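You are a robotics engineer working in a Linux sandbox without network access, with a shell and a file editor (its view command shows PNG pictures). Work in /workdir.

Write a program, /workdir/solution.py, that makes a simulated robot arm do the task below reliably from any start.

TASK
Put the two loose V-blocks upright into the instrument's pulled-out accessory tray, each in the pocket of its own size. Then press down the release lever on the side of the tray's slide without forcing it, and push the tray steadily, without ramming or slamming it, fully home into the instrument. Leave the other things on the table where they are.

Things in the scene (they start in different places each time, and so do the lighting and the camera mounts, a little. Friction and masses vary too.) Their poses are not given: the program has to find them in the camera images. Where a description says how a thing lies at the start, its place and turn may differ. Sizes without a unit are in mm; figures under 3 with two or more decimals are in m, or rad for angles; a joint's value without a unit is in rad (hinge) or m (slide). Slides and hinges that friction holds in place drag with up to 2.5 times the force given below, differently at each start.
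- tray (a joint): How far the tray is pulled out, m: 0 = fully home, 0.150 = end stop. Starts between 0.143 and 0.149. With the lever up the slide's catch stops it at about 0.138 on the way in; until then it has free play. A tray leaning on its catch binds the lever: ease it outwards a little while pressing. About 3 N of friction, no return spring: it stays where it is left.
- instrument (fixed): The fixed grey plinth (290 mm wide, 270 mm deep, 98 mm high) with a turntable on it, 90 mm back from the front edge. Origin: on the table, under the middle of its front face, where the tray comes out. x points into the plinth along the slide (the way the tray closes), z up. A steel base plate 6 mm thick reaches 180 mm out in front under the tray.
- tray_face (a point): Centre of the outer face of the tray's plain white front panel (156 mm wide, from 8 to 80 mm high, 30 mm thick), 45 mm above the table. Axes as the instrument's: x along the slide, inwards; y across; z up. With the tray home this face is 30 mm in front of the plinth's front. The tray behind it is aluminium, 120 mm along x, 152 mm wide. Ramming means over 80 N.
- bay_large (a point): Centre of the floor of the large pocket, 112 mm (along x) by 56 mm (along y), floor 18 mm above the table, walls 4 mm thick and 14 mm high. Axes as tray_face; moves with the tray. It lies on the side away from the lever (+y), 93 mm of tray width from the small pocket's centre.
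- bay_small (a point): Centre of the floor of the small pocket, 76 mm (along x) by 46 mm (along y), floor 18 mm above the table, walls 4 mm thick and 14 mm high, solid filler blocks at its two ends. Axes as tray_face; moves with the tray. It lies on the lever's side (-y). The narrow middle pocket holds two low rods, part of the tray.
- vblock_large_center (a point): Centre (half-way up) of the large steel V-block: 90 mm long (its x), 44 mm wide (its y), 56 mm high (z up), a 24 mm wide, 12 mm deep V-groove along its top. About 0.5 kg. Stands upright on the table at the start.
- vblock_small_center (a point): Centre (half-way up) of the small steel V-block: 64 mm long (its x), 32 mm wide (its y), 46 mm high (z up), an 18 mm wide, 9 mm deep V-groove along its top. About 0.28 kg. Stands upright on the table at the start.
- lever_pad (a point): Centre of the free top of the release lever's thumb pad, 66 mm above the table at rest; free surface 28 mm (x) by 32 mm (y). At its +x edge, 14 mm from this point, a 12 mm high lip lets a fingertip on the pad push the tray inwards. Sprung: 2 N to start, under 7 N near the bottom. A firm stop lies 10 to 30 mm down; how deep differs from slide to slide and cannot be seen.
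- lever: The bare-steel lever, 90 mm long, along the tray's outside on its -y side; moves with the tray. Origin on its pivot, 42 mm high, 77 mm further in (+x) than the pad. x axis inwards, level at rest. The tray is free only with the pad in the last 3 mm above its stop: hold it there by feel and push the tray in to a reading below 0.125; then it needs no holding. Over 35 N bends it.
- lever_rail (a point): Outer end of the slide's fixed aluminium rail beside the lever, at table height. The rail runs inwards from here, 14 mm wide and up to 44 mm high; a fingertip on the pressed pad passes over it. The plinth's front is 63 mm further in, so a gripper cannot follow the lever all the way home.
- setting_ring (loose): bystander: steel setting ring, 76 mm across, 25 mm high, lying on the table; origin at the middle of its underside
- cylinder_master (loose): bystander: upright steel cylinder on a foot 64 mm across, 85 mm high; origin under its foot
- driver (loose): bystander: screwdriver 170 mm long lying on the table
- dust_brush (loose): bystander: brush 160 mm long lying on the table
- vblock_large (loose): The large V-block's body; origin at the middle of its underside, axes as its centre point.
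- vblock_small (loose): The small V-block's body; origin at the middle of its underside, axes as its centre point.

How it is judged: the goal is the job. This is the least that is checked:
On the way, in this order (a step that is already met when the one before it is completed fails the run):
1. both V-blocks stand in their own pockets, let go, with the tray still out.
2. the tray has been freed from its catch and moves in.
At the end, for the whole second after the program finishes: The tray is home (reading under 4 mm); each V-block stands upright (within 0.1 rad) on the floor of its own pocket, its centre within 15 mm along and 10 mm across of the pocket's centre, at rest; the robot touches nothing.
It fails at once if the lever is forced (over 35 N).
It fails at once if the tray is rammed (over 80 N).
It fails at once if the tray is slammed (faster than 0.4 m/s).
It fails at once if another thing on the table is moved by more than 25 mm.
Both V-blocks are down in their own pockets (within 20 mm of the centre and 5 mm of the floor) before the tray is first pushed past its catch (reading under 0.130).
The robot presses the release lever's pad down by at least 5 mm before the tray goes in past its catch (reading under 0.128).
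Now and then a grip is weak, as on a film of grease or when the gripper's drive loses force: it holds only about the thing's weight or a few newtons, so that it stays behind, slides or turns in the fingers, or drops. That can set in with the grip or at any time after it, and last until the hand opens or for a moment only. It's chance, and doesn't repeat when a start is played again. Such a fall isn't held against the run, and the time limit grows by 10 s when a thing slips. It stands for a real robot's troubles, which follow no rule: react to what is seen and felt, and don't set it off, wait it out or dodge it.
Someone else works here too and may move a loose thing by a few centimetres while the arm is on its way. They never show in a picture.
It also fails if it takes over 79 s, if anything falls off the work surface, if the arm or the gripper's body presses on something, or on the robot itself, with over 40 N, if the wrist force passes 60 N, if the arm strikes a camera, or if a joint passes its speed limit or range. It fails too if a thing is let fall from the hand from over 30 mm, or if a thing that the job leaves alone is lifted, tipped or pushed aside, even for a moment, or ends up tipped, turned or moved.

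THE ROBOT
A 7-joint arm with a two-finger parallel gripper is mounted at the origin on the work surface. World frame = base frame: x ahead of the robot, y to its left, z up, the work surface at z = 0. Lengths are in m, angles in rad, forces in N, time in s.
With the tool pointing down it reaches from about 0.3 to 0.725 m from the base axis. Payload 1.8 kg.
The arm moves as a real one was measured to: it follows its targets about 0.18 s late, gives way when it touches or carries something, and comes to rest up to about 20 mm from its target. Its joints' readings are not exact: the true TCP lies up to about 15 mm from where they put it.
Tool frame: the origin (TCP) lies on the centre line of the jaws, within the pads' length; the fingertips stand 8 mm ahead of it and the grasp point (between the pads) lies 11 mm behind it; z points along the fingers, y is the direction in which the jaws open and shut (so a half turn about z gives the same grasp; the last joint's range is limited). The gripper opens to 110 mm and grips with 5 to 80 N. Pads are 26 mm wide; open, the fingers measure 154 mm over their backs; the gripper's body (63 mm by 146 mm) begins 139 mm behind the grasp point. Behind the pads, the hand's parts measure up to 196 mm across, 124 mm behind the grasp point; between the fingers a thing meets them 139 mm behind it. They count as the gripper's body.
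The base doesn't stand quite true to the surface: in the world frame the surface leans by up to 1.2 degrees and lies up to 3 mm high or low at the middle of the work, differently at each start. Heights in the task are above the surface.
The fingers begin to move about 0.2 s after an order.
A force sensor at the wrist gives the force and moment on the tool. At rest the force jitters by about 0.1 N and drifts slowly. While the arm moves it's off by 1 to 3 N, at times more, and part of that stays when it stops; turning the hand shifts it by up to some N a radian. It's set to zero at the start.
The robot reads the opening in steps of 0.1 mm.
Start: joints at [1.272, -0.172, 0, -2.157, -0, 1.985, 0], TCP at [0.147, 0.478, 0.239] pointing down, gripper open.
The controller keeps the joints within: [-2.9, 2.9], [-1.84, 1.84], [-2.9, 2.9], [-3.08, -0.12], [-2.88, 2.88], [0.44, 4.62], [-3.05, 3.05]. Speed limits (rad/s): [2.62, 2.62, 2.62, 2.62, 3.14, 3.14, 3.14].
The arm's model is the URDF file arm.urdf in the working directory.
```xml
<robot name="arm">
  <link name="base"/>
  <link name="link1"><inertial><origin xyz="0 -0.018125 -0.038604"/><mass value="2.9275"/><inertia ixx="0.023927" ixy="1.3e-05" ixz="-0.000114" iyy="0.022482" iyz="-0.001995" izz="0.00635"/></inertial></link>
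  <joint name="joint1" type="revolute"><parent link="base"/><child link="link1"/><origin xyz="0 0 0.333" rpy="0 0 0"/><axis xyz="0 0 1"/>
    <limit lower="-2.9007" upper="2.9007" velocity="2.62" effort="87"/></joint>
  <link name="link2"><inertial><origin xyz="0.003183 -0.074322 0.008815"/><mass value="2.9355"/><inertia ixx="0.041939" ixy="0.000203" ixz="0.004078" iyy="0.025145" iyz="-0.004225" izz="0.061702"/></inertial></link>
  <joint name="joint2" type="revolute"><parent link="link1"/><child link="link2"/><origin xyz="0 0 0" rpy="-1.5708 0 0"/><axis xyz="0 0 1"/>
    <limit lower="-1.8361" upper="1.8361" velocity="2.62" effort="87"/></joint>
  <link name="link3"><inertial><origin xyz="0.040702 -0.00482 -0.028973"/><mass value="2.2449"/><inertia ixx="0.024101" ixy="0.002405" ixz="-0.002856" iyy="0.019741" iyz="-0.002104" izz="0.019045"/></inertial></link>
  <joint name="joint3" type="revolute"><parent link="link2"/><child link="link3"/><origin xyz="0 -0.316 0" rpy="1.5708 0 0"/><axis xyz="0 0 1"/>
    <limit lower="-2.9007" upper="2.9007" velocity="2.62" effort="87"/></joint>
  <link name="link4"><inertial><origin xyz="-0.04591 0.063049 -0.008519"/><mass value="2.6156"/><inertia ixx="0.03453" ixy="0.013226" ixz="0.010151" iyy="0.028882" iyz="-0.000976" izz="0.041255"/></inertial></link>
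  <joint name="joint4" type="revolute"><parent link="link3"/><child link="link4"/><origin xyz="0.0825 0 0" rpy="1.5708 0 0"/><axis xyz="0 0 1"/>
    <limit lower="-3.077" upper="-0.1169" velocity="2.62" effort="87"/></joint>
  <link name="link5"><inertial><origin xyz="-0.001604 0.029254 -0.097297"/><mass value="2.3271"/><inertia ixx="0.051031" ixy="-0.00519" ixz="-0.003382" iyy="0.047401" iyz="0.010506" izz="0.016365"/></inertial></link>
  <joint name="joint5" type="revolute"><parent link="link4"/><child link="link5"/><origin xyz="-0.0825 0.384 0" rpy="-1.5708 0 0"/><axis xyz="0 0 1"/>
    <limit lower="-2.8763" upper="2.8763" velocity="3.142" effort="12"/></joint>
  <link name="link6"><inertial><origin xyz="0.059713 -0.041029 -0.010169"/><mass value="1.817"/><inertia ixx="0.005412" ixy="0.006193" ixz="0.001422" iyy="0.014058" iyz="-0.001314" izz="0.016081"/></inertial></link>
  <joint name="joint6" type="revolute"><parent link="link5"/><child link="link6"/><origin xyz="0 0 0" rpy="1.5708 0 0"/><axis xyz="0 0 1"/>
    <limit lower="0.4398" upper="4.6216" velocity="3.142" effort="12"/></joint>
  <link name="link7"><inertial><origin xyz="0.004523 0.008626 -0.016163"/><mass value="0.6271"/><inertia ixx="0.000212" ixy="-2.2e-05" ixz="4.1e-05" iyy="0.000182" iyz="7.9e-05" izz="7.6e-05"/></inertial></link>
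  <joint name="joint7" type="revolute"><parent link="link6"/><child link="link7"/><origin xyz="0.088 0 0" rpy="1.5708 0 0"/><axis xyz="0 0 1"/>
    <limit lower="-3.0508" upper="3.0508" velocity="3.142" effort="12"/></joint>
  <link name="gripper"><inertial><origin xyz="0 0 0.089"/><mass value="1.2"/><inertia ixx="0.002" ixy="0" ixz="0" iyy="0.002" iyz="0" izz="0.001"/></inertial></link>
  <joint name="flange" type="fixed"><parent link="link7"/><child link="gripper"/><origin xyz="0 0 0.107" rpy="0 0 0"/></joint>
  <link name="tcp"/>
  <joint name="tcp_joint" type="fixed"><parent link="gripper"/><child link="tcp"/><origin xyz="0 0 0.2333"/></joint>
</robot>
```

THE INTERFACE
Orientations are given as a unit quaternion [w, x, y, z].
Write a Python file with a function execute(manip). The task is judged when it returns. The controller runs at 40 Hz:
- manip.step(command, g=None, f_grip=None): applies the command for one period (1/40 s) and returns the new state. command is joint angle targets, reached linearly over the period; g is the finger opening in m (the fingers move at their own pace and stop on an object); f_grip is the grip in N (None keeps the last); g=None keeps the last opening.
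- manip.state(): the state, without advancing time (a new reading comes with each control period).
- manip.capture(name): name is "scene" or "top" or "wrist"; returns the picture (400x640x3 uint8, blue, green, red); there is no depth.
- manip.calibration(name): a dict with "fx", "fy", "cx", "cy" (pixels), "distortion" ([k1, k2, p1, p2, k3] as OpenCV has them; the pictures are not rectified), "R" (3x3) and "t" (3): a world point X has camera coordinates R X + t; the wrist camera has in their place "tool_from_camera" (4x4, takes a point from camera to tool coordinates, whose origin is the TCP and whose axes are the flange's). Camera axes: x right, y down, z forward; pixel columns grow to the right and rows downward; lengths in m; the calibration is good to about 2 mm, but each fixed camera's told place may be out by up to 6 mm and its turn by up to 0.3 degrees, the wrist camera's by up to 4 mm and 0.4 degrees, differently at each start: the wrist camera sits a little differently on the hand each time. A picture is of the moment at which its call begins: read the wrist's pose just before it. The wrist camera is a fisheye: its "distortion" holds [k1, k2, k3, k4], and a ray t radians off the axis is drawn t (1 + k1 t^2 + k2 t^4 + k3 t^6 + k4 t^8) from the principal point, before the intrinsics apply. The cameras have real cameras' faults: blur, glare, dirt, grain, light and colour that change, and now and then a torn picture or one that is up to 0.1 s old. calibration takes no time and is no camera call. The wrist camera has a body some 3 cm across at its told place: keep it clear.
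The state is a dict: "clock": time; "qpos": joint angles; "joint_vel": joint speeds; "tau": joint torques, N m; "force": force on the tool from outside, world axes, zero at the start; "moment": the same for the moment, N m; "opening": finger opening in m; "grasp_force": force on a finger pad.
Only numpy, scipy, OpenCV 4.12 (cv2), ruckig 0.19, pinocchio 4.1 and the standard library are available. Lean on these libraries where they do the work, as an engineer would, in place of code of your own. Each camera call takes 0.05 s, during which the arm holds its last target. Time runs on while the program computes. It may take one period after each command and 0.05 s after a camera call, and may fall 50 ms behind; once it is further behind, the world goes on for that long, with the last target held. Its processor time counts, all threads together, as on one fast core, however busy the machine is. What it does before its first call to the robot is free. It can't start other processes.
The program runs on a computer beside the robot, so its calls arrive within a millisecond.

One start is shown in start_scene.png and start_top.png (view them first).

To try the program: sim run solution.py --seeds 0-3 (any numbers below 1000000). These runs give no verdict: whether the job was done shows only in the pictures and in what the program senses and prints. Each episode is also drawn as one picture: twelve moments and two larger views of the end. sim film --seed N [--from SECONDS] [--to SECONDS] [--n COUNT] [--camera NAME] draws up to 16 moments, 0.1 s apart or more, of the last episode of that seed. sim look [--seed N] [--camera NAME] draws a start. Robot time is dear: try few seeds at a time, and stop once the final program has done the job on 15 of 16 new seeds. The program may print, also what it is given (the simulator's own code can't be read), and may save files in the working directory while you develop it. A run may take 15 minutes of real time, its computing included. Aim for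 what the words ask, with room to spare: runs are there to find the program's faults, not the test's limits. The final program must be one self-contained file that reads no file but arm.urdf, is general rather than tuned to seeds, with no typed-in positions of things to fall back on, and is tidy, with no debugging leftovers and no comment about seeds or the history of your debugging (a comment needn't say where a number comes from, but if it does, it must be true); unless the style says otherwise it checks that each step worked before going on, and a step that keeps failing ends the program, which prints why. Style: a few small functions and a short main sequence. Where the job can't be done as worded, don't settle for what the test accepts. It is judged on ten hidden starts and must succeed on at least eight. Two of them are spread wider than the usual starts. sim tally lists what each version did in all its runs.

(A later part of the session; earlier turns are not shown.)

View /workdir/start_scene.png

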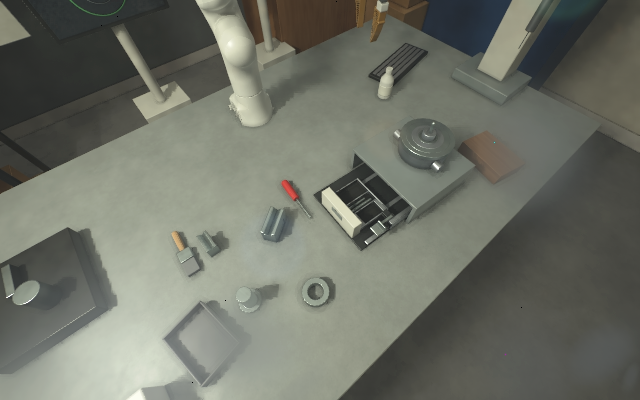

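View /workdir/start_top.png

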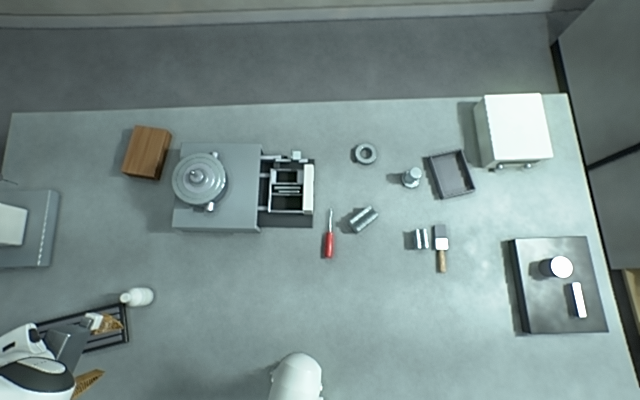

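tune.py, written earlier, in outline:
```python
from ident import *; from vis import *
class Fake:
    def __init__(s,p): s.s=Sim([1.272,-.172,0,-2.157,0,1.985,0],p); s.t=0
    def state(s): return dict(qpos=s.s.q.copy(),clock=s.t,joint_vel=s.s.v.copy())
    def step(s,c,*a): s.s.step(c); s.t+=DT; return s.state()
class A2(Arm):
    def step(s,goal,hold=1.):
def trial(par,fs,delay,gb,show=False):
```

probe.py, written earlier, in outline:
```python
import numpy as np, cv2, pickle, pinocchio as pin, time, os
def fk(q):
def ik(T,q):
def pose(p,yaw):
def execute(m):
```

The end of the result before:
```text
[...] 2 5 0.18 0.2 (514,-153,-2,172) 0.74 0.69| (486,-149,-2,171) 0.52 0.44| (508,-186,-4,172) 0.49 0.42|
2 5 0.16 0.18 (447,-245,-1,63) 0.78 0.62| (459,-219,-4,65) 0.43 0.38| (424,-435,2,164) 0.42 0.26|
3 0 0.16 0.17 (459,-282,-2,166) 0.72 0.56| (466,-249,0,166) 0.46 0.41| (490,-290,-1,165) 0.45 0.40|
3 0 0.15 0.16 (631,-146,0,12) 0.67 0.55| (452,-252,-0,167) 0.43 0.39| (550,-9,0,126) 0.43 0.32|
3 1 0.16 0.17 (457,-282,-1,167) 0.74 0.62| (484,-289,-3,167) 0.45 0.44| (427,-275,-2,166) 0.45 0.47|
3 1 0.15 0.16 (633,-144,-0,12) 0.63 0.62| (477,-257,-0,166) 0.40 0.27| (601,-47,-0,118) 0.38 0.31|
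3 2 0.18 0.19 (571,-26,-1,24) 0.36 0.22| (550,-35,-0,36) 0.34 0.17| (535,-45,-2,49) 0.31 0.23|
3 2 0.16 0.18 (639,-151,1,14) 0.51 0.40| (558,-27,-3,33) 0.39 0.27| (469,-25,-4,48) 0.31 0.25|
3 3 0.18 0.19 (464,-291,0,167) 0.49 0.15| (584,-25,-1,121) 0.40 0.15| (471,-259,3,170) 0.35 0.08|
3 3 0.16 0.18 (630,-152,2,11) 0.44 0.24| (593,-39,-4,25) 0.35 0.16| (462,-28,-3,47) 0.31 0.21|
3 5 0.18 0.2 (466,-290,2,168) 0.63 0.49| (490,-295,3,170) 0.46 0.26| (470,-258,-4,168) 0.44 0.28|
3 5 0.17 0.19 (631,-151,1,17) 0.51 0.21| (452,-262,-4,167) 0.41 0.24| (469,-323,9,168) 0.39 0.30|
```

```bash
cd /workdir; python3 -c "
from tune import *
from probe import ik,pose
for p in [(.6,0,.06),(.72,0,.06),(.5,.05,.05)]:
  q=ik(pose(p,-1.57),np.array([0,0,0,-2,0,2,1.5])); J=pin.computeFrameJacobian(M,D,q,L7,pin.LOCAL_WORLD_ALIGNED); K=J.T@(KX[:,None]*J)+np.diag(KQ)
  Jt=pin.computeFrameJacobian(M,D,q,F,pin.LOCAL_WORLD_ALIGNED); print(q); print((Jt@np.linalg.solve(K,Jt.T))[:,:3]*1e3)
"
```

```text
[-0.      0.3208  0.     -2.0154 -0.      2.3362  1.57  ]
[[ 2.6116 -0.      0.6863]
 [-0.      3.7255 -0.    ]
 [ 0.6863 -0.      1.6663]
 [-0.      6.7868 -0.    ]
 [-5.6042  0.     -2.0761]
 [ 0.     -1.0964 -0.    ]]
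[ 0.      0.6706 -0.     -1.4464 -0.      2.117   1.57  ]
[[ 2.4574 -0.      0.5761]
 [-0.      4.0493  0.    ]
 [ 0.5761  0.      1.7971]
 [-0.      8.1051 -0.    ]
 [-5.8215  0.     -1.8677]
 [ 0.     -0.7145 -0.    ]]
[ 0.0997  0.0925 -0.     -2.379  -0.      2.4715  1.6697]
[[ 2.6687 -0.07    0.7974]
 [-0.07    3.3616  0.0797]
 [ 0.7974  0.0797  1.5096]
 [-0.0092  5.619   0.2249]
 [-5.5282  0.0092 -2.2489]
 [ 0.1185 -1.1849 -0.    ]]
```

```bash
cd /workdir; cat > solution.py <<'E'
"""Stow two V-blocks in the instrument's tray, release the slide's catch and push the tray home.

A fixed camera tells roughly where things are. Every precise move is then aimed with the wrist
camera, by fitting a model of the thing's edges to the picture, and is ended by feel.
"""
from collections import deque, namedtuple

import cv2
import numpy as np
import pinocchio as pin
import ruckig
from numpy.linalg import inv, norm

MM = 1e-3
DT = 1 / 40
UP = np.array([0., 0., 1.])


class Failed(Exception):
    """A step that did not work."""


def frame(position=(0, 0, 0), yaw=0.):
    return pin.SE3(pin.exp3(yaw * UP), np.array(position, float)).homogeneous


def apply(T, points):
    return np.asarray(points) @ T[:3, :3].T + T[:3, 3]


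def yaw_of(T, near=0., period=2 * np.pi):
    """Heading of T's x axis, as the equivalent angle closest to `near`."""
    return near + (np.arctan2(T[1, 0], T[0, 0]) - near + period / 2) % period - period / 2


def gap(A, B):
    """Shift and rotation vector that lead from pose B to pose A."""
    return np.r_[A[:3, 3] - B[:3, 3], pin.log3(A[:3, :3] @ B[:3, :3].T)]


# ---------------------------------------------------------------- shapes (entered in mm)

# ends: edge pieces; sign: +1 brighter on the left, -1 darker, 0 unknown; boxes: solids that hide
# edges; top: height of the plane whose edges are searched for; period: of its symmetry in yaw.
Shape = namedtuple("Shape", "ends sign boxes top period")
Block = namedtuple("Block", "name shape width height weight pocket")


def outline(x0, x1, y0, y1, z, sign):
    corners = [(x0, y0, z), (x1, y0, z), (x1, y1, z), (x0, y1, z)]
    return [(corners[i], corners[(i + 1) % 4], sign) for i in range(4)]


def make_shape(edges, boxes, top, period):
    ends, signs = [], []
    for a, b, sign in edges:
        points = np.linspace(a, b, max(1, round(norm(np.subtract(a, b)) / 22)) + 1)
        ends += zip(points[:-1], points[1:])
        signs += [sign] * (len(points) - 1)
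    return Shape(np.array(ends) * MM, np.array(signs), np.reshape(boxes, (-1, 3, 2)) * MM, top * MM, period)


def make_block(name, length, width, height, groove, mass, pocket):
    """Origin under the block's middle. The two flats beside the groove look bright."""
    x, y, g, root = length / 2, width / 2, groove / 2, height - groove / 2
    edges = outline(-x, x, -y, -g, height, 1) + outline(-x, x, g, y, height, 1) + outline(-x, x, -y, y, 0, 0)
    edges.append(((-x, 0, root), (x, 0, root), 0))
    for end in (-x, x):
        for side in (-1, 1):
            edges += [((end, side * y, 0), (end, side * y, height), 0), ((end, 0, root), (end, side * g, height), 0)]
    boxes = [(-x, x, -y, y, 0, root), (-x, x, -y, -g, 0, height), (-x, x, g, y, 0, height)]
    return Block(name, make_shape(edges, boxes, height, np.pi), width * MM, height * MM, 9.81 * mass,
                 np.array(pocket) * MM)


def hand_boxes(opening):
    """Solids around the fingers and the gripper's body, in the tool frame."""
    y = opening / 2 / MM
    finger = [(-11, 11, y - 1, y + 9, -25, 10), (-14, 14, y - 1, y + 17, -65, -25),
              (-18, 18, y - 1, y + 30, -135, -65), (-25, 25, y - 5, y + 48, -160, -125)]
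    other = [(x0, x1, -y1, -y0, z0, z1) for x0, x1, y0, y1, z0, z1 in finger]
    return np.reshape(finger + other + [(-40, 36, -100, 100, -230, -145)], (-1, 3, 2)) * MM


# The tray's frame lies on the table under the middle of its face, x along the slide.
TRAY = make_shape(outline(34, 146, 16, 72, 32, -1) + outline(34, 146, -22, 12, 32, -1)
                  + outline(52, 128, -72, -26, 32, -1) + outline(30, 150, -76, 76, 32, 1)[:3]
                  + outline(0, 30, -78, 78, 80, 1), [(0, 30, -78, 78, 8, 80)], 32, 2 * np.pi)
BLOCKS = (make_block("large block", 90, 44, 56, 24, 0.5, pocket=(90, 44, 18)),
          make_block("small block", 64, 32, 46, 18, 0.28, pocket=(90, -49, 18)))
LEVER_PAD = np.array([57, -116, 66]) * MM
TIP = 8 * MM  # fingertips ahead of the TCP

# How far a fit may be expected to lie from its guess: along and about the thing's own axes.
ON_TABLE = (0.02, 0.02, 0.01, 0.015, 0.015, 0.1)
IN_HAND = (0.01, 0.003, 0.01, 0.01, 0.1, 0.02)
SEEN = 0.5  # least match that counts as having found a thing


# ---------------------------------------------------------------- seeing

class View:
    """A picture, the camera's pose at that moment, and the solids that stand in its way."""

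    def __init__(self, picture, lens, world_to_camera, solids):
        grey = cv2.cvtColor(picture, cv2.COLOR_BGR2GRAY).astype(np.float32)
        self.grey = cv2.GaussianBlur(grey, (0, 0), 0.7)
        self.lens, self.T, self.solids = lens, world_to_camera, solids

    def project(self, points):
        P, lens, k = apply(self.T, points), self.lens, np.asarray(self.lens["distortion"])
        r = np.hypot(P[..., 0], P[..., 1]) + 1e-12
        t, k = (np.arctan2(r, P[..., 2]), k) if len(k) == 4 else (r / P[..., 2], k[[0, 1, 4]])
        scale = t * np.polyval([*k[::-1], 1], t * t) / r
        return P[..., :2] * scale[..., None] * (lens["fx"], lens["fy"]) + (lens["cx"], lens["cy"])

    def sample(self, pixels):
        grid = pixels.reshape(len(pixels), -1, 2).astype(np.float32)
        values = cv2.remap(self.grey, grid, None, cv2.INTER_CUBIC, borderMode=cv2.BORDER_REPLICATE)
        return np.maximum(values, 0).reshape(pixels.shape[:-1])

    def sees(self, points, solid):
        """Which points are in the picture and hidden neither by the known solids nor by `solid`."""
        pixels = self.project(points)
        seen = ((pixels > 3) & (pixels < np.array(self.grey.shape[::-1]) - 4)).all(1)
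        for T, boxes in [*self.solids, solid]:
            eye = inv(self.T @ T)[:3, 3]
            rays = apply(inv(T), points) - eye + 1e-12
            t = (boxes + (0.4 * MM, -0.4 * MM) - eye[:, None]) / rays[:, None, :, None]
            enter, leave = t.min(3).max(2), t.max(3).min(2)
            seen &= ~((enter < leave) & (enter < 1) & (leave > 0)).any(1)
        return seen


def search(view, shape, centre, radius):
    """Best level pose near `centre`, by sliding the shape's top edges over rectified pictures."""
    step = np.clip(radius / 100, 1.5 * MM, 3 * MM)
    on_top = (shape.ends[:, :, 2] == shape.top).all(1)
    along = shape.ends[on_top, 1] - shape.ends[on_top, 0]
    signs = (shape.sign[on_top] * np.sign(along[:, 0] - along[:, 1])).astype(np.float32)
    cells = np.round(shape.ends[on_top].mean(1)[:, :2] / step).astype(int)
    n, pad, smear = int(radius / step), abs(cells).max(), int(12 * MM / step) | 1
    ticks = np.arange(-n - pad, n + pad + 1) * step
    plane = np.stack(np.broadcast_arrays(ticks, ticks[:, None], shape.top), -1)
    found = []
    for yaw in np.arange(0, shape.period, np.radians(6)):
        T = frame(centre, yaw)
        flat = np.log(view.sample(view.project(apply(T, plane))) + 10)
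        slopes = [cv2.blur(cv2.Sobel(flat, -1, 0, 1, ksize=1), (smear, 1)),
                  cv2.blur(cv2.Sobel(flat, -1, 1, 0, ksize=1), (1, smear))]
        slopes = [s / (abs(s) + np.float32(50 * step)) for s in slopes]
        score = sum(sign * slopes[axis][j:j + 2 * n + 1, i:i + 2 * n + 1]
                    for (i, j), axis, sign in zip(cells + pad, abs(along).argmax(1), signs))
        _, best, _, (i, j) = cv2.minMaxLoc(score)
        found.append((T @ frame(((i - n) * step, (j - n) * step, 0)), best / len(signs)))
    return max(found, key=lambda f: f[1])


def nearest_edges(view, lines, normals, signs, reach):
    """For each projected piece: the offset in pixels of the picture's edge, and its signed strength."""
    offsets = np.arange(-8, 8.1, 0.5)
    profile = view.sample(lines[:, :, None] + normals[:, None, None] * offsets[:, None]).mean(1)
    slope = np.gradient(profile, 0.5, axis=1) / (profile.mean(1, keepdims=True) + 15)
    rise = np.where(signs[:, None] == 0, abs(slope), np.maximum(slope * signs[:, None], 0))
    a, b, c = rise[:, :-2], rise[:, 1:-1], rise[:, 2:]
    strength = np.where((b >= a) & (b > c), b / (b + 0.03), 0)
    at = np.arange(len(b)), (strength * np.exp(-0.5 * (offsets[1:-1] / reach) ** 2)).argmax(1)
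    between = np.clip(0.25 * (a - c)[at] / np.minimum((a - 2 * b + c)[at], -1e-9), -0.5, 0.5)
    return offsets[1:-1][at[1]] + between, strength[at] * np.sign(slope[:, 1:-1][at])


def fit(view, shape, T, spread):
    """Refine pose T on the picture's edges. Returns it and how well it matches, from 0 to 1.

    A seventh unknown is the bloom, by which bright faces look larger than they are.
    """
    prior, total = np.diag(np.r_[spread, 0.4] ** -2.), np.zeros(7)
    local = np.linspace(shape.ends[:, 0], shape.ends[:, 1], 9, axis=1)[:, 1:-1]
    for reach in (4, 3, 2, 1.5, 1, 1):
        points = apply(T, local)
        lines = view.project(points)
        along = lines[:, -1] - lines[:, 0]
        length = norm(along, axis=1)
        use = view.sees(points[:, ::3].reshape(-1, 3), (T, shape.boxes)).reshape(-1, 3).all(1) & (length > 2)
        if np.count_nonzero(shape.sign[use]) < 5:
            return T, 0.
        normals, size = along[use, ::-1] * (1, -1) / length[use, None], np.minimum(length[use] / 12, 1)
        offset, strength = nearest_edges(view, lines[use], normals, shape.sign[use], reach)
        nudged = view.project(points[use, 3, None] + 1e-4 * T[:3, :3].T) - lines[use, 3, None]
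        shift = (nudged * normals[:, None]).sum(2) / 1e-4
        J = np.c_[shift, np.cross(local[use, 3], shift), -strength]
        offset += total[6] * strength
        weight = 4 * abs(strength) * size / (1 + (offset / (0.7 * reach)) ** 2)
        change = np.linalg.solve(prior + J.T @ (J * weight[:, None]), J.T @ (weight * offset) - prior @ total)
        total += change
        T = T @ pin.exp6(change[:6]).homogeneous
    return T, np.average(abs(strength) * np.exp(-0.5 * offset ** 2), weights=size * abs(shape.sign[use]))


# ---------------------------------------------------------------- moving

class Arm:
    """Leads the TCP, pointing down, to goals (x, y, z, yaw).

    The arm is a soft spring with sticky joints, so its targets are shifted by as much as friction
    and load deflect it, and an integrator removes what is left.
    """
    # Fitted to recorded moves of the arm.
    FLANGE_STIFFNESS = np.diag([460., 460, 460, 21, 21, 21])
    JOINT_STIFFNESS = np.diag([37., 38, 23, 37, 6, 31, 17])
    FRICTION = 0.9 * np.array([0.8, 1.05, 0, 1.05, 0, 1, 0.47])
    MOVING = [0, 1, 3, 4, 5, 6]  # joint 3 stays at zero

    def __init__(self, manip):
        self.model = pin.buildModelFromUrdf("arm.urdf")
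        self.data = self.model.createData()
        self.tcp, self.flange = self.model.getFrameId("tcp"), self.model.getFrameId("gripper")
        self.manip, self.state = manip, manip.state()
        self.path = deque([np.array(self.state["qpos"])] * 12, 12)
        self.goal = np.r_[self.pose()[:3, 3], yaw_of(self.pose())]
        self.trim, self.exerted, self.zero = np.zeros(7), np.zeros(3), np.zeros(3)
        self.opening, self.payload = 0.11, 0.

    def pose(self, q=None):
        pin.framesForwardKinematics(self.model, self.data, np.asarray(self.state["qpos"] if q is None else q))
        return self.data.oMf[self.tcp].homogeneous.copy()

    def jacobian(self, q, link):
        return pin.computeFrameJacobian(self.model, self.data, q, link, pin.LOCAL_WORLD_ALIGNED).copy()

    def joint_gap(self, q, A, B):
        J, dq = self.jacobian(q, self.tcp)[:, self.MOVING], np.zeros(7)
        dq[self.MOVING] = np.linalg.solve(J.T @ J + 1e-4 * np.eye(6), J.T @ gap(A, B))
        return dq

    def step(self, goal, touching=False):
        self.goal, q = np.array(goal), self.path[-1]
        target = frame(goal[:3], goal[3]) @ np.diag([1, -1, -1, 1])
        for _ in range(2):
            q = q + self.joint_gap(q, target, self.pose(q))
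        q = self.path[-1] + np.clip(q - self.path[-1], -2.2 * DT, 2.2 * DT)
        velocity = (q - self.path[-1]) / DT
        self.path.append(q)
        error = self.joint_gap(q, self.pose(self.path[-9]), self.pose())
        pace = abs(q - self.path[0]).max() / (11 * DT)
        self.trim += 1.8 * DT * np.clip(error, -0.008, 0.008) / (1 + (pace / 0.15) ** 2)
        self.exerted += 0.2 * (self.payload * UP - 0.6 * touching * self.force() - self.exerted)
        torque = self.FRICTION * np.tanh(velocity / 0.03 + error / 0.0025)
        torque += self.jacobian(q, self.tcp)[:3].T @ self.exerted
        J = self.jacobian(q, self.flange)
        deflection = np.linalg.solve(J.T @ self.FLANGE_STIFFNESS @ J + self.JOINT_STIFFNESS, torque)
        self.state = self.manip.step(q + 0.05 * velocity + self.trim + deflection, self.opening, 60)

    def force(self):
        return self.state["force"] - self.zero

    def wait(self, seconds):
        for _ in range(round(seconds / DT)):
            self.step(self.goal)

    def move(self, position, yaw=None, speed=0.45, within=None):
        """Go straight to a goal; then, if asked, settle to `within` that distance of it."""
        planner, now, then = ruckig.Ruckig(4, DT), ruckig.InputParameter(4), ruckig.OutputParameter(4)
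        goal = np.r_[position, self.goal[3] if yaw is None else yaw]
        now.current_position, now.target_position = self.goal, goal
        now.max_velocity, now.max_acceleration, now.max_jerk = [speed] * 3 + [1.7], [1] * 3 + [4], [6] * 3 + [25]
        now.synchronization = ruckig.Synchronization.Phase
        while planner.update(now, then) == ruckig.Result.Working:
            self.step(then.new_position)
            then.pass_to_input(now)
        self.step(goal)
        if within:
            self.wait(0.3)
            for _ in range(40):
                if norm(self.pose()[:3, 3] - position) < within and norm(self.state["joint_vel"]) < 0.04:
                    break
                self.step(goal)

    def rise(self, height, speed=0.3):
        self.move(np.r_[self.goal[:2], max(height, self.goal[2])], speed=speed)

    def tare(self):
        self.zero = np.array(self.state["force"])

    def feel(self, direction, travel, speed, limit, lean=None):
        """Advance by `travel`, leaning down with `lean` N if given; True if `limit` N stopped it."""
        start = self.pose()[:3, 3]
        for _ in range(round((travel + 0.05) / speed / DT)):
            if -self.force() @ direction > limit:
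                return True
            if (self.pose()[:3, 3] - start) @ direction > travel:
                return False
            give = 0 if lean is None else 0.002 * (self.force()[2] - lean)
            self.step(self.goal + DT * np.r_[speed * direction + give * UP, 0], touching=True)
        return True

    def grip(self, opening):
        """Set the opening and wait for the fingers to stop; returns the opening reached."""
        self.opening = opening
        self.wait(0.3)
        for _ in range(20):
            before = self.state["opening"]
            self.wait(0.1)
            if abs(self.state["opening"] - before) < 0.4 * MM:
                break
        return self.state["opening"]

    def look(self, camera="wrist"):
        self.state, lens = self.manip.state(), self.manip.calibration(camera)
        picture, hand = self.manip.capture(camera), self.pose()
        if camera == "wrist":
            T = inv(hand @ lens["tool_from_camera"])
        else:
            T = pin.SE3(np.array(lens["R"]), np.array(lens["t"])).homogeneous
        return View(picture, lens, T, [(hand, hand_boxes(self.state["opening"]))])


# ---------------------------------------------------------------- the job

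CLEAR = 0.14  # TCP height at which the hand, with a block or without, passes over the tray and the loose things


def find(arm, shape, centre, radius, cameras=("wrist",) * 3):
    """Pose of a thing standing within `radius` of `centre`, or None."""
    for camera in cameras:
        view = arm.look(camera)
        T, score = search(view, shape, centre, radius)
        T, match = fit(view, shape, T, ON_TABLE)
        print(f"{arm.state['clock']:.1f} find {camera} {score:.2f} {match:.2f}", (T[:3, 3] / MM).round(1), round(yaw_of(T), 3))
        if score > SEEN and match > 0.35:
            return T
    return None


def find_tray(arm, guess):
    """Look at the tray from above its panel."""
    arm.rise(CLEAR)
    arm.move(apply(guess, (0.10, -0.03, CLEAR + 0.02)), tray_yaw(guess), within=0.01)
    tray = find(arm, TRAY, guess[:3, 3], 0.05)
    if tray is None:
        raise Failed("the wrist camera does not find the tray")
    return tray


def tray_yaw(tray):
    """The hand's heading at the tray: jaws across the slide, camera away from the plinth."""
    return yaw_of(tray, np.pi) - np.pi


def pick(arm, block, T):
    arm.opening = 0.11
    yaw = yaw_of(T, np.arctan2(T[1, 3], T[0, 3]) - 1, np.pi)
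    arm.rise(CLEAR)
    arm.move(T[:3, 3] + CLEAR * UP, yaw, within=0.01)
    T = find(arm, block.shape, T[:3, 3], 0.07)
    if T is None:
        raise Failed("it is not where it was")
    arm.opening = block.width + 0.024
    for _ in range(4):
        yaw = yaw_of(T, yaw, np.pi)
        arm.move(T[:3, 3] + (block.height + 0.025) * UP, yaw, within=3 * MM)
        before, T = T, find(arm, block.shape, T[:3, 3], 0.05)
        if T is None:
            raise Failed("it is not between the fingers")
        if norm((T - before)[:2, 3]) < 5 * MM:
            break
    arm.tare()
    arm.move(np.r_[T[:2, 3], arm.goal[2]], yaw_of(T, yaw, np.pi))
    if arm.feel(-UP, arm.pose()[2, 3] - (T[2, 3] + 0.022 + TIP) - 0.012, 0.07, 6):
        raise Failed("the fingers met something on the way down")
    width = arm.grip(block.width - 0.012)
    print("grasp", width, arm.state["grasp_force"], (inv(arm.pose()) @ T)[:3, 3].round(4))
    if abs(width - block.width) > 4 * MM:
        raise Failed(f"the fingers closed to {width / MM:.0f} mm")
    held = frame((0, 0, arm.pose()[2, 3] - T[2, 3])) @ np.diag([1, -1, -1, 1])
    return see_held(arm, block, held)[0]


def see_held(arm, block, held):
    if arm.state["opening"] < block.width - 4 * MM:
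        raise Failed("it slipped out of the fingers")
    view = arm.look()
    T, match = fit(view, block.shape, arm.pose() @ held, IN_HAND)
    view.solids.append((T, block.shape.boxes))
    held = inv(arm.pose()) @ T
    print(f"{arm.state['clock']:.1f} held {match:.2f}", (held[:3, 3] / MM).round(1), pin.log3(held[:3, :3] @ np.diag([1, -1, -1])).round(3))
    return held, view


def place(arm, block, held, tray):
    arm.payload = block.weight
    arm.rise(CLEAR, 0.2)
    for height in (0.09, 0.028, 0.022):
        pocket = apply(tray, block.pocket)
        yaw = tray_yaw(tray) + yaw_of(held)
        offset = apply(frame(yaw=yaw), held[:3, 3] * (1, -1, -1))
        arm.move(pocket + height * UP - offset, yaw, 0.3, within=3 * MM if height > 0.025 else 1.5 * MM)
        held, view = see_held(arm, block, held)
        tray, match = fit(view, TRAY, tray, ON_TABLE)
        print(f"   tray {match:.2f}", (tray[:3, 3] / MM).round(1), round(yaw_of(tray), 3), ((apply(inv(tray), (arm.pose() @ held)[:3, 3]) - block.pocket) / MM).round(1))
    arm.tare()
    above = lambda: apply(inv(tray), (arm.pose() @ held)[:3, 3]) - block.pocket
    touched = arm.feel(-UP, above()[2] + 0.008, 0.035, block.weight + 2)
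    print("down", touched, (above() / MM).round(1), arm.force().round(1))
    arm.payload = 0
    arm.move(arm.pose()[:3, 3])
    arm.grip(block.width + 0.016)
    arm.rise(CLEAR)
    return tray


def release_catch(arm, tray):
    inwards = tray[:3, 0]
    arm.opening = 0
    pad = apply(tray, LEVER_PAD - (4 * MM, 0, 0)) + TIP * UP
    arm.move(np.r_[pad[:2], CLEAR - 0.03], tray_yaw(tray), within=0.01)
    tray, match = fit(arm.look(), TRAY, tray, ON_TABLE)
    pad = apply(tray, LEVER_PAD - (4 * MM, 0, 0)) + TIP * UP
    arm.move(pad + 0.008 * UP, within=2 * MM)
    arm.tare()
    r = arm.feel(-UP - 0.2 * inwards, 0.05, 0.022, 12)
    print(f"{arm.state['clock']:.1f} pressed", match, r, (apply(inv(tray), arm.pose()[:3, 3]) / MM).round(1), arm.force().round(1))
    r = arm.feel(inwards, 0.036, 0.03, 18, lean=16)
    print(f"{arm.state['clock']:.1f} pushed", r, (apply(inv(tray), arm.pose()[:3, 3]) / MM).round(1), arm.force().round(1))
    arm.look()
    arm.move(np.r_[arm.pose()[:2, 3], CLEAR], speed=0.15)
    after = find_tray(arm, tray @ frame((0.025, 0, 0)))
    print("moved", (inv(tray) @ after)[:3, 3])
    return after


def push_home(arm, tray):
    inwards = tray[:3, 0]
    arm.move(apply(tray, (-0.03, 0, CLEAR - 0.02)))
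    arm.move(apply(tray, (-0.03, 0, 0.06)), within=0.004)
    arm.tare()
    r = arm.feel(inwards, 0.11, 0.06, 22) or arm.feel(inwards, 0.06, 0.03, 22)
    print(f"{arm.state['clock']:.1f} home", r, (apply(inv(tray), arm.pose()[:3, 3]) / MM).round(1), arm.force().round(1))
    arm.move(arm.pose()[:3, 3] - 0.03 * inwards, speed=0.1)
    arm.rise(CLEAR)
    arm.wait(0.4)
    arm.look()


def execute(manip):
    cv2.setNumThreads(1)
    arm = Arm(manip)
    try:
        tray = find(arm, TRAY, (0.5, 0, 0), 0.3, ("top", "top", "scene"))
        places = [find(arm, b.shape, apply(tray, (-0.2, 0, 0)), 0.27, ("top", "top", "scene")) for b in BLOCKS]
        arm.move(np.r_[0.42, tray[1, 3] + 0.1, 0.24], 0)
        tray = find_tray(arm, tray)
        for block, T in zip(BLOCKS, places):
            tray = place(arm, block, pick(arm, block, T), tray)
        push_home(arm, release_catch(arm, tray))
    except Failed as why:
        print("Stopped:", why)
E
cat > rec.py <<'E'


import os, pickle
_execute = execute
class Rec:
    def __init__(s, m): s.m = m; s.log = []; s.shots = []; s.state = m.state; s.calibration = m.calibration
    def step(s, c, g=None, f=None):
        st = s.m.step(c, g, f); s.log.append((np.array(c), g, st, Rec.arm.goal)); return st
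    def capture(s, n):
        st = s.m.state(); im = s.m.capture(n); s.shots.append((n, st, im)); return im
_init = Arm.__init__
def _i(self, m): Rec.arm = self; _init(self, m)
Arm.__init__ = _i
_fit = fit; FITS = []
def fit(view, shape, T, spread):
    r = _fit(view, shape, T, spread)
    FITS.append((len(Rec.r.shots) - 1, view.T, list(view.solids), tuple(shape), T, r)); return r
def execute(m):
    r = Rec.r = Rec(m)
    try: _execute(r)
    finally:
        k = len([f for f in os.listdir('d') if f.startswith('r')]); f = f'd/r{k}_{os.getpid()}.pkl'; print('saved', f)
        pickle.dump(dict(log=r.log, shots=r.shots, fits=FITS, cal={n: m.calibration(n) for n in ('top', 'scene', 'wrist')}), open(f, 'wb'))
E
cat > show.py <<'E'
import sys,glob,pickle,cv2,numpy as np, solution as S
o=pickle.load(open(glob.glob(f'd/r{sys.argv[1]}_*')[0],'rb'))
t0,t1=map(float,sys.argv[2:4]) if len(sys.argv)>2 else (0,999)
ims=[]
for i,(n,st,im) in enumerate(o['shots']):
    if not t0<=st['clock']<=t1 or (n!='wrist' and len(sys.argv)<3): continue
    k=1.5; a=cv2.resize(cv2.convertScaleAbs(im,alpha=110/im[:300,150:490].mean()),None,fx=k,fy=k,interpolation=cv2.INTER_CUBIC); txt=f"{i} {st['clock']:.1f}s"
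    F={}
    for j,VT,sol,sh,T0,(T,m) in o['fits']:
        if j==i and m>=F.get(sh[3],(0,))[0]: F[sh[3]]=(m,VT,sol,sh,T)
    for m,VT,sol,sh,T in F.values():
        sh=S.Shape(*sh); v=S.View(im,o['cal'][n],VT,sol); X=S.apply(T,sh.ends); ok=v.sees(X.mean(1),(T,sh.boxes)); txt+=f' {m:.2f}'
        for p,q in (v.project(X[ok])+.5)*k-.5: cv2.line(a,tuple((p*16).astype(int).tolist()),tuple((q*16).astype(int).tolist()),(0,0,255),1,cv2.LINE_AA,4)
    a=a[70:500,260:690].copy(); cv2.putText(a,txt,(5,18),0,.6,(0,255,255),2); ims.append(a)
while len(ims)%4: ims.append(0*ims[0])
cv2.imwrite('m.png',np.vstack([np.hstack(ims[i:i+4]) for i in range(0,len(ims),4)]))
E
cat > run.sh <<'E'
cat solution.py rec.py > dev.py; sim run dev.py --seeds $1
E
sh run.sh 1; python3 show.py 0
```

View /workdir/m.png

```text
seed 1: ran (44.43 s, 1.88 s of it while the program computed)
  peaks (forces smoothed over 0.04 s; joint_speed as a share of its limit): {'wrist_N': 28.6, 'joint_speed': 0.54}
  printed:
    0.0 find top 0.56 0.89 [484.7  12.6  -1.9] 1.754
    0.5 find top 0.69 0.83 [ 405.1 -285.6   -3.2] 1.793
    0.7 find top 0.64 0.83 [ 565.4 -218.1   -2.3] 1.407
    4.0 find wrist 0.88 0.84 [499.8  -2.5   4.8] 1.78
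    6.3 find wrist 0.80 0.83 [ 408.8 -301.     1.7] 1.817
    7.3 find wrist 0.74 0.75 [ 409.3 -299.6    1.6] 1.818
    grasp 0.041943 59.82582227187778 [ 0.0003 -0.0012  0.0321]
    8.8 held 0.64 [-0.8 -2.6 32.8] [-0.    -0.017  0.008]
    12.1 held 0.51 [ 2.4 -2.5 36.2] [0.003 0.043 0.012]
       tray 0.81 [4.968e+02 4.000e-01 6.100e+00] 1.782 [-6.7  0.4 80.7]
    13.1 held 0.60 [ 2.7 -2.2 27.1] [0.002 0.025 0.013]
       tray 0.81 [496.6   2.5   4.7] 1.779 [-4.2  0.4 37.3]
    13.9 held 0.53 [ 3.2 -2.  21.3] [0.003 0.012 0.02 ]
       tray 0.81 [496.2   2.6   6. ] 1.778 [-2.1  0.7 26.5]
    down True [-1.5 -1.   4.6] [-6.9 -2.8 26. ]
    18.0 find wrist 0.76 0.82 [ 574.3 -237.4    0.6] 1.411
    19.1 find wrist 0.67 0.71 [ 574.2 -236.6    1.7] 1.404
    grasp 0.029766 59.978351572899555 [-0.0012 -0.001   0.0305]
    20.5 held 0.56 [ 4.3 -1.9 26.4] [0.001 0.096 0.011]
    23.4 held 0.54 [ 0.6 -2.1 26.6] [0.004 0.038 0.017]
       tray 0.71 [498.4  -3.3   4.7] 1.773 [11.4  2.5 89.8]
    24.5 held 0.59 [-0.8 -2.5 29.5] [0.006 0.028 0.01 ]
       tray 0.63 [497.8   1.3   6.6] 1.782 [-1.1 -1.8 19.2]
    25.7 held 0.57 [-0.7 -2.6 29.3] [0.008 0.031 0.011]
       tray 0.63 [497.8   1.2   6. ] 1.781 [ 1.6 -0.8 23.2]
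    down True [-0.   0.9 -4.1] [-2.3 -3.4 11.5]
    32.0 pressed 0.62987088584277 True [  47.9 -116.7   57.4] [-3.1  1.3 12. ]
    33.5 pushed False [  84.4 -117.9   56.3] [ -1.3 -10.7  17.5]
    35.6 find wrist 0.47 0.77 [491.   40.2   5.4] 1.776
    36.0 find wrist 0.51 0.78 [491.   40.6   5.3] 1.778
    moved [ 0.0437186  -0.00266666  0.0027906 ]
    41.1 home True [93.7 -1.2 60.3] [  8.3 -21.3  -0.5]
    saved d/r0_6926.pkl
seed 1 drawn, picture: /workdir/pics/film_6_1.png
1 run
```

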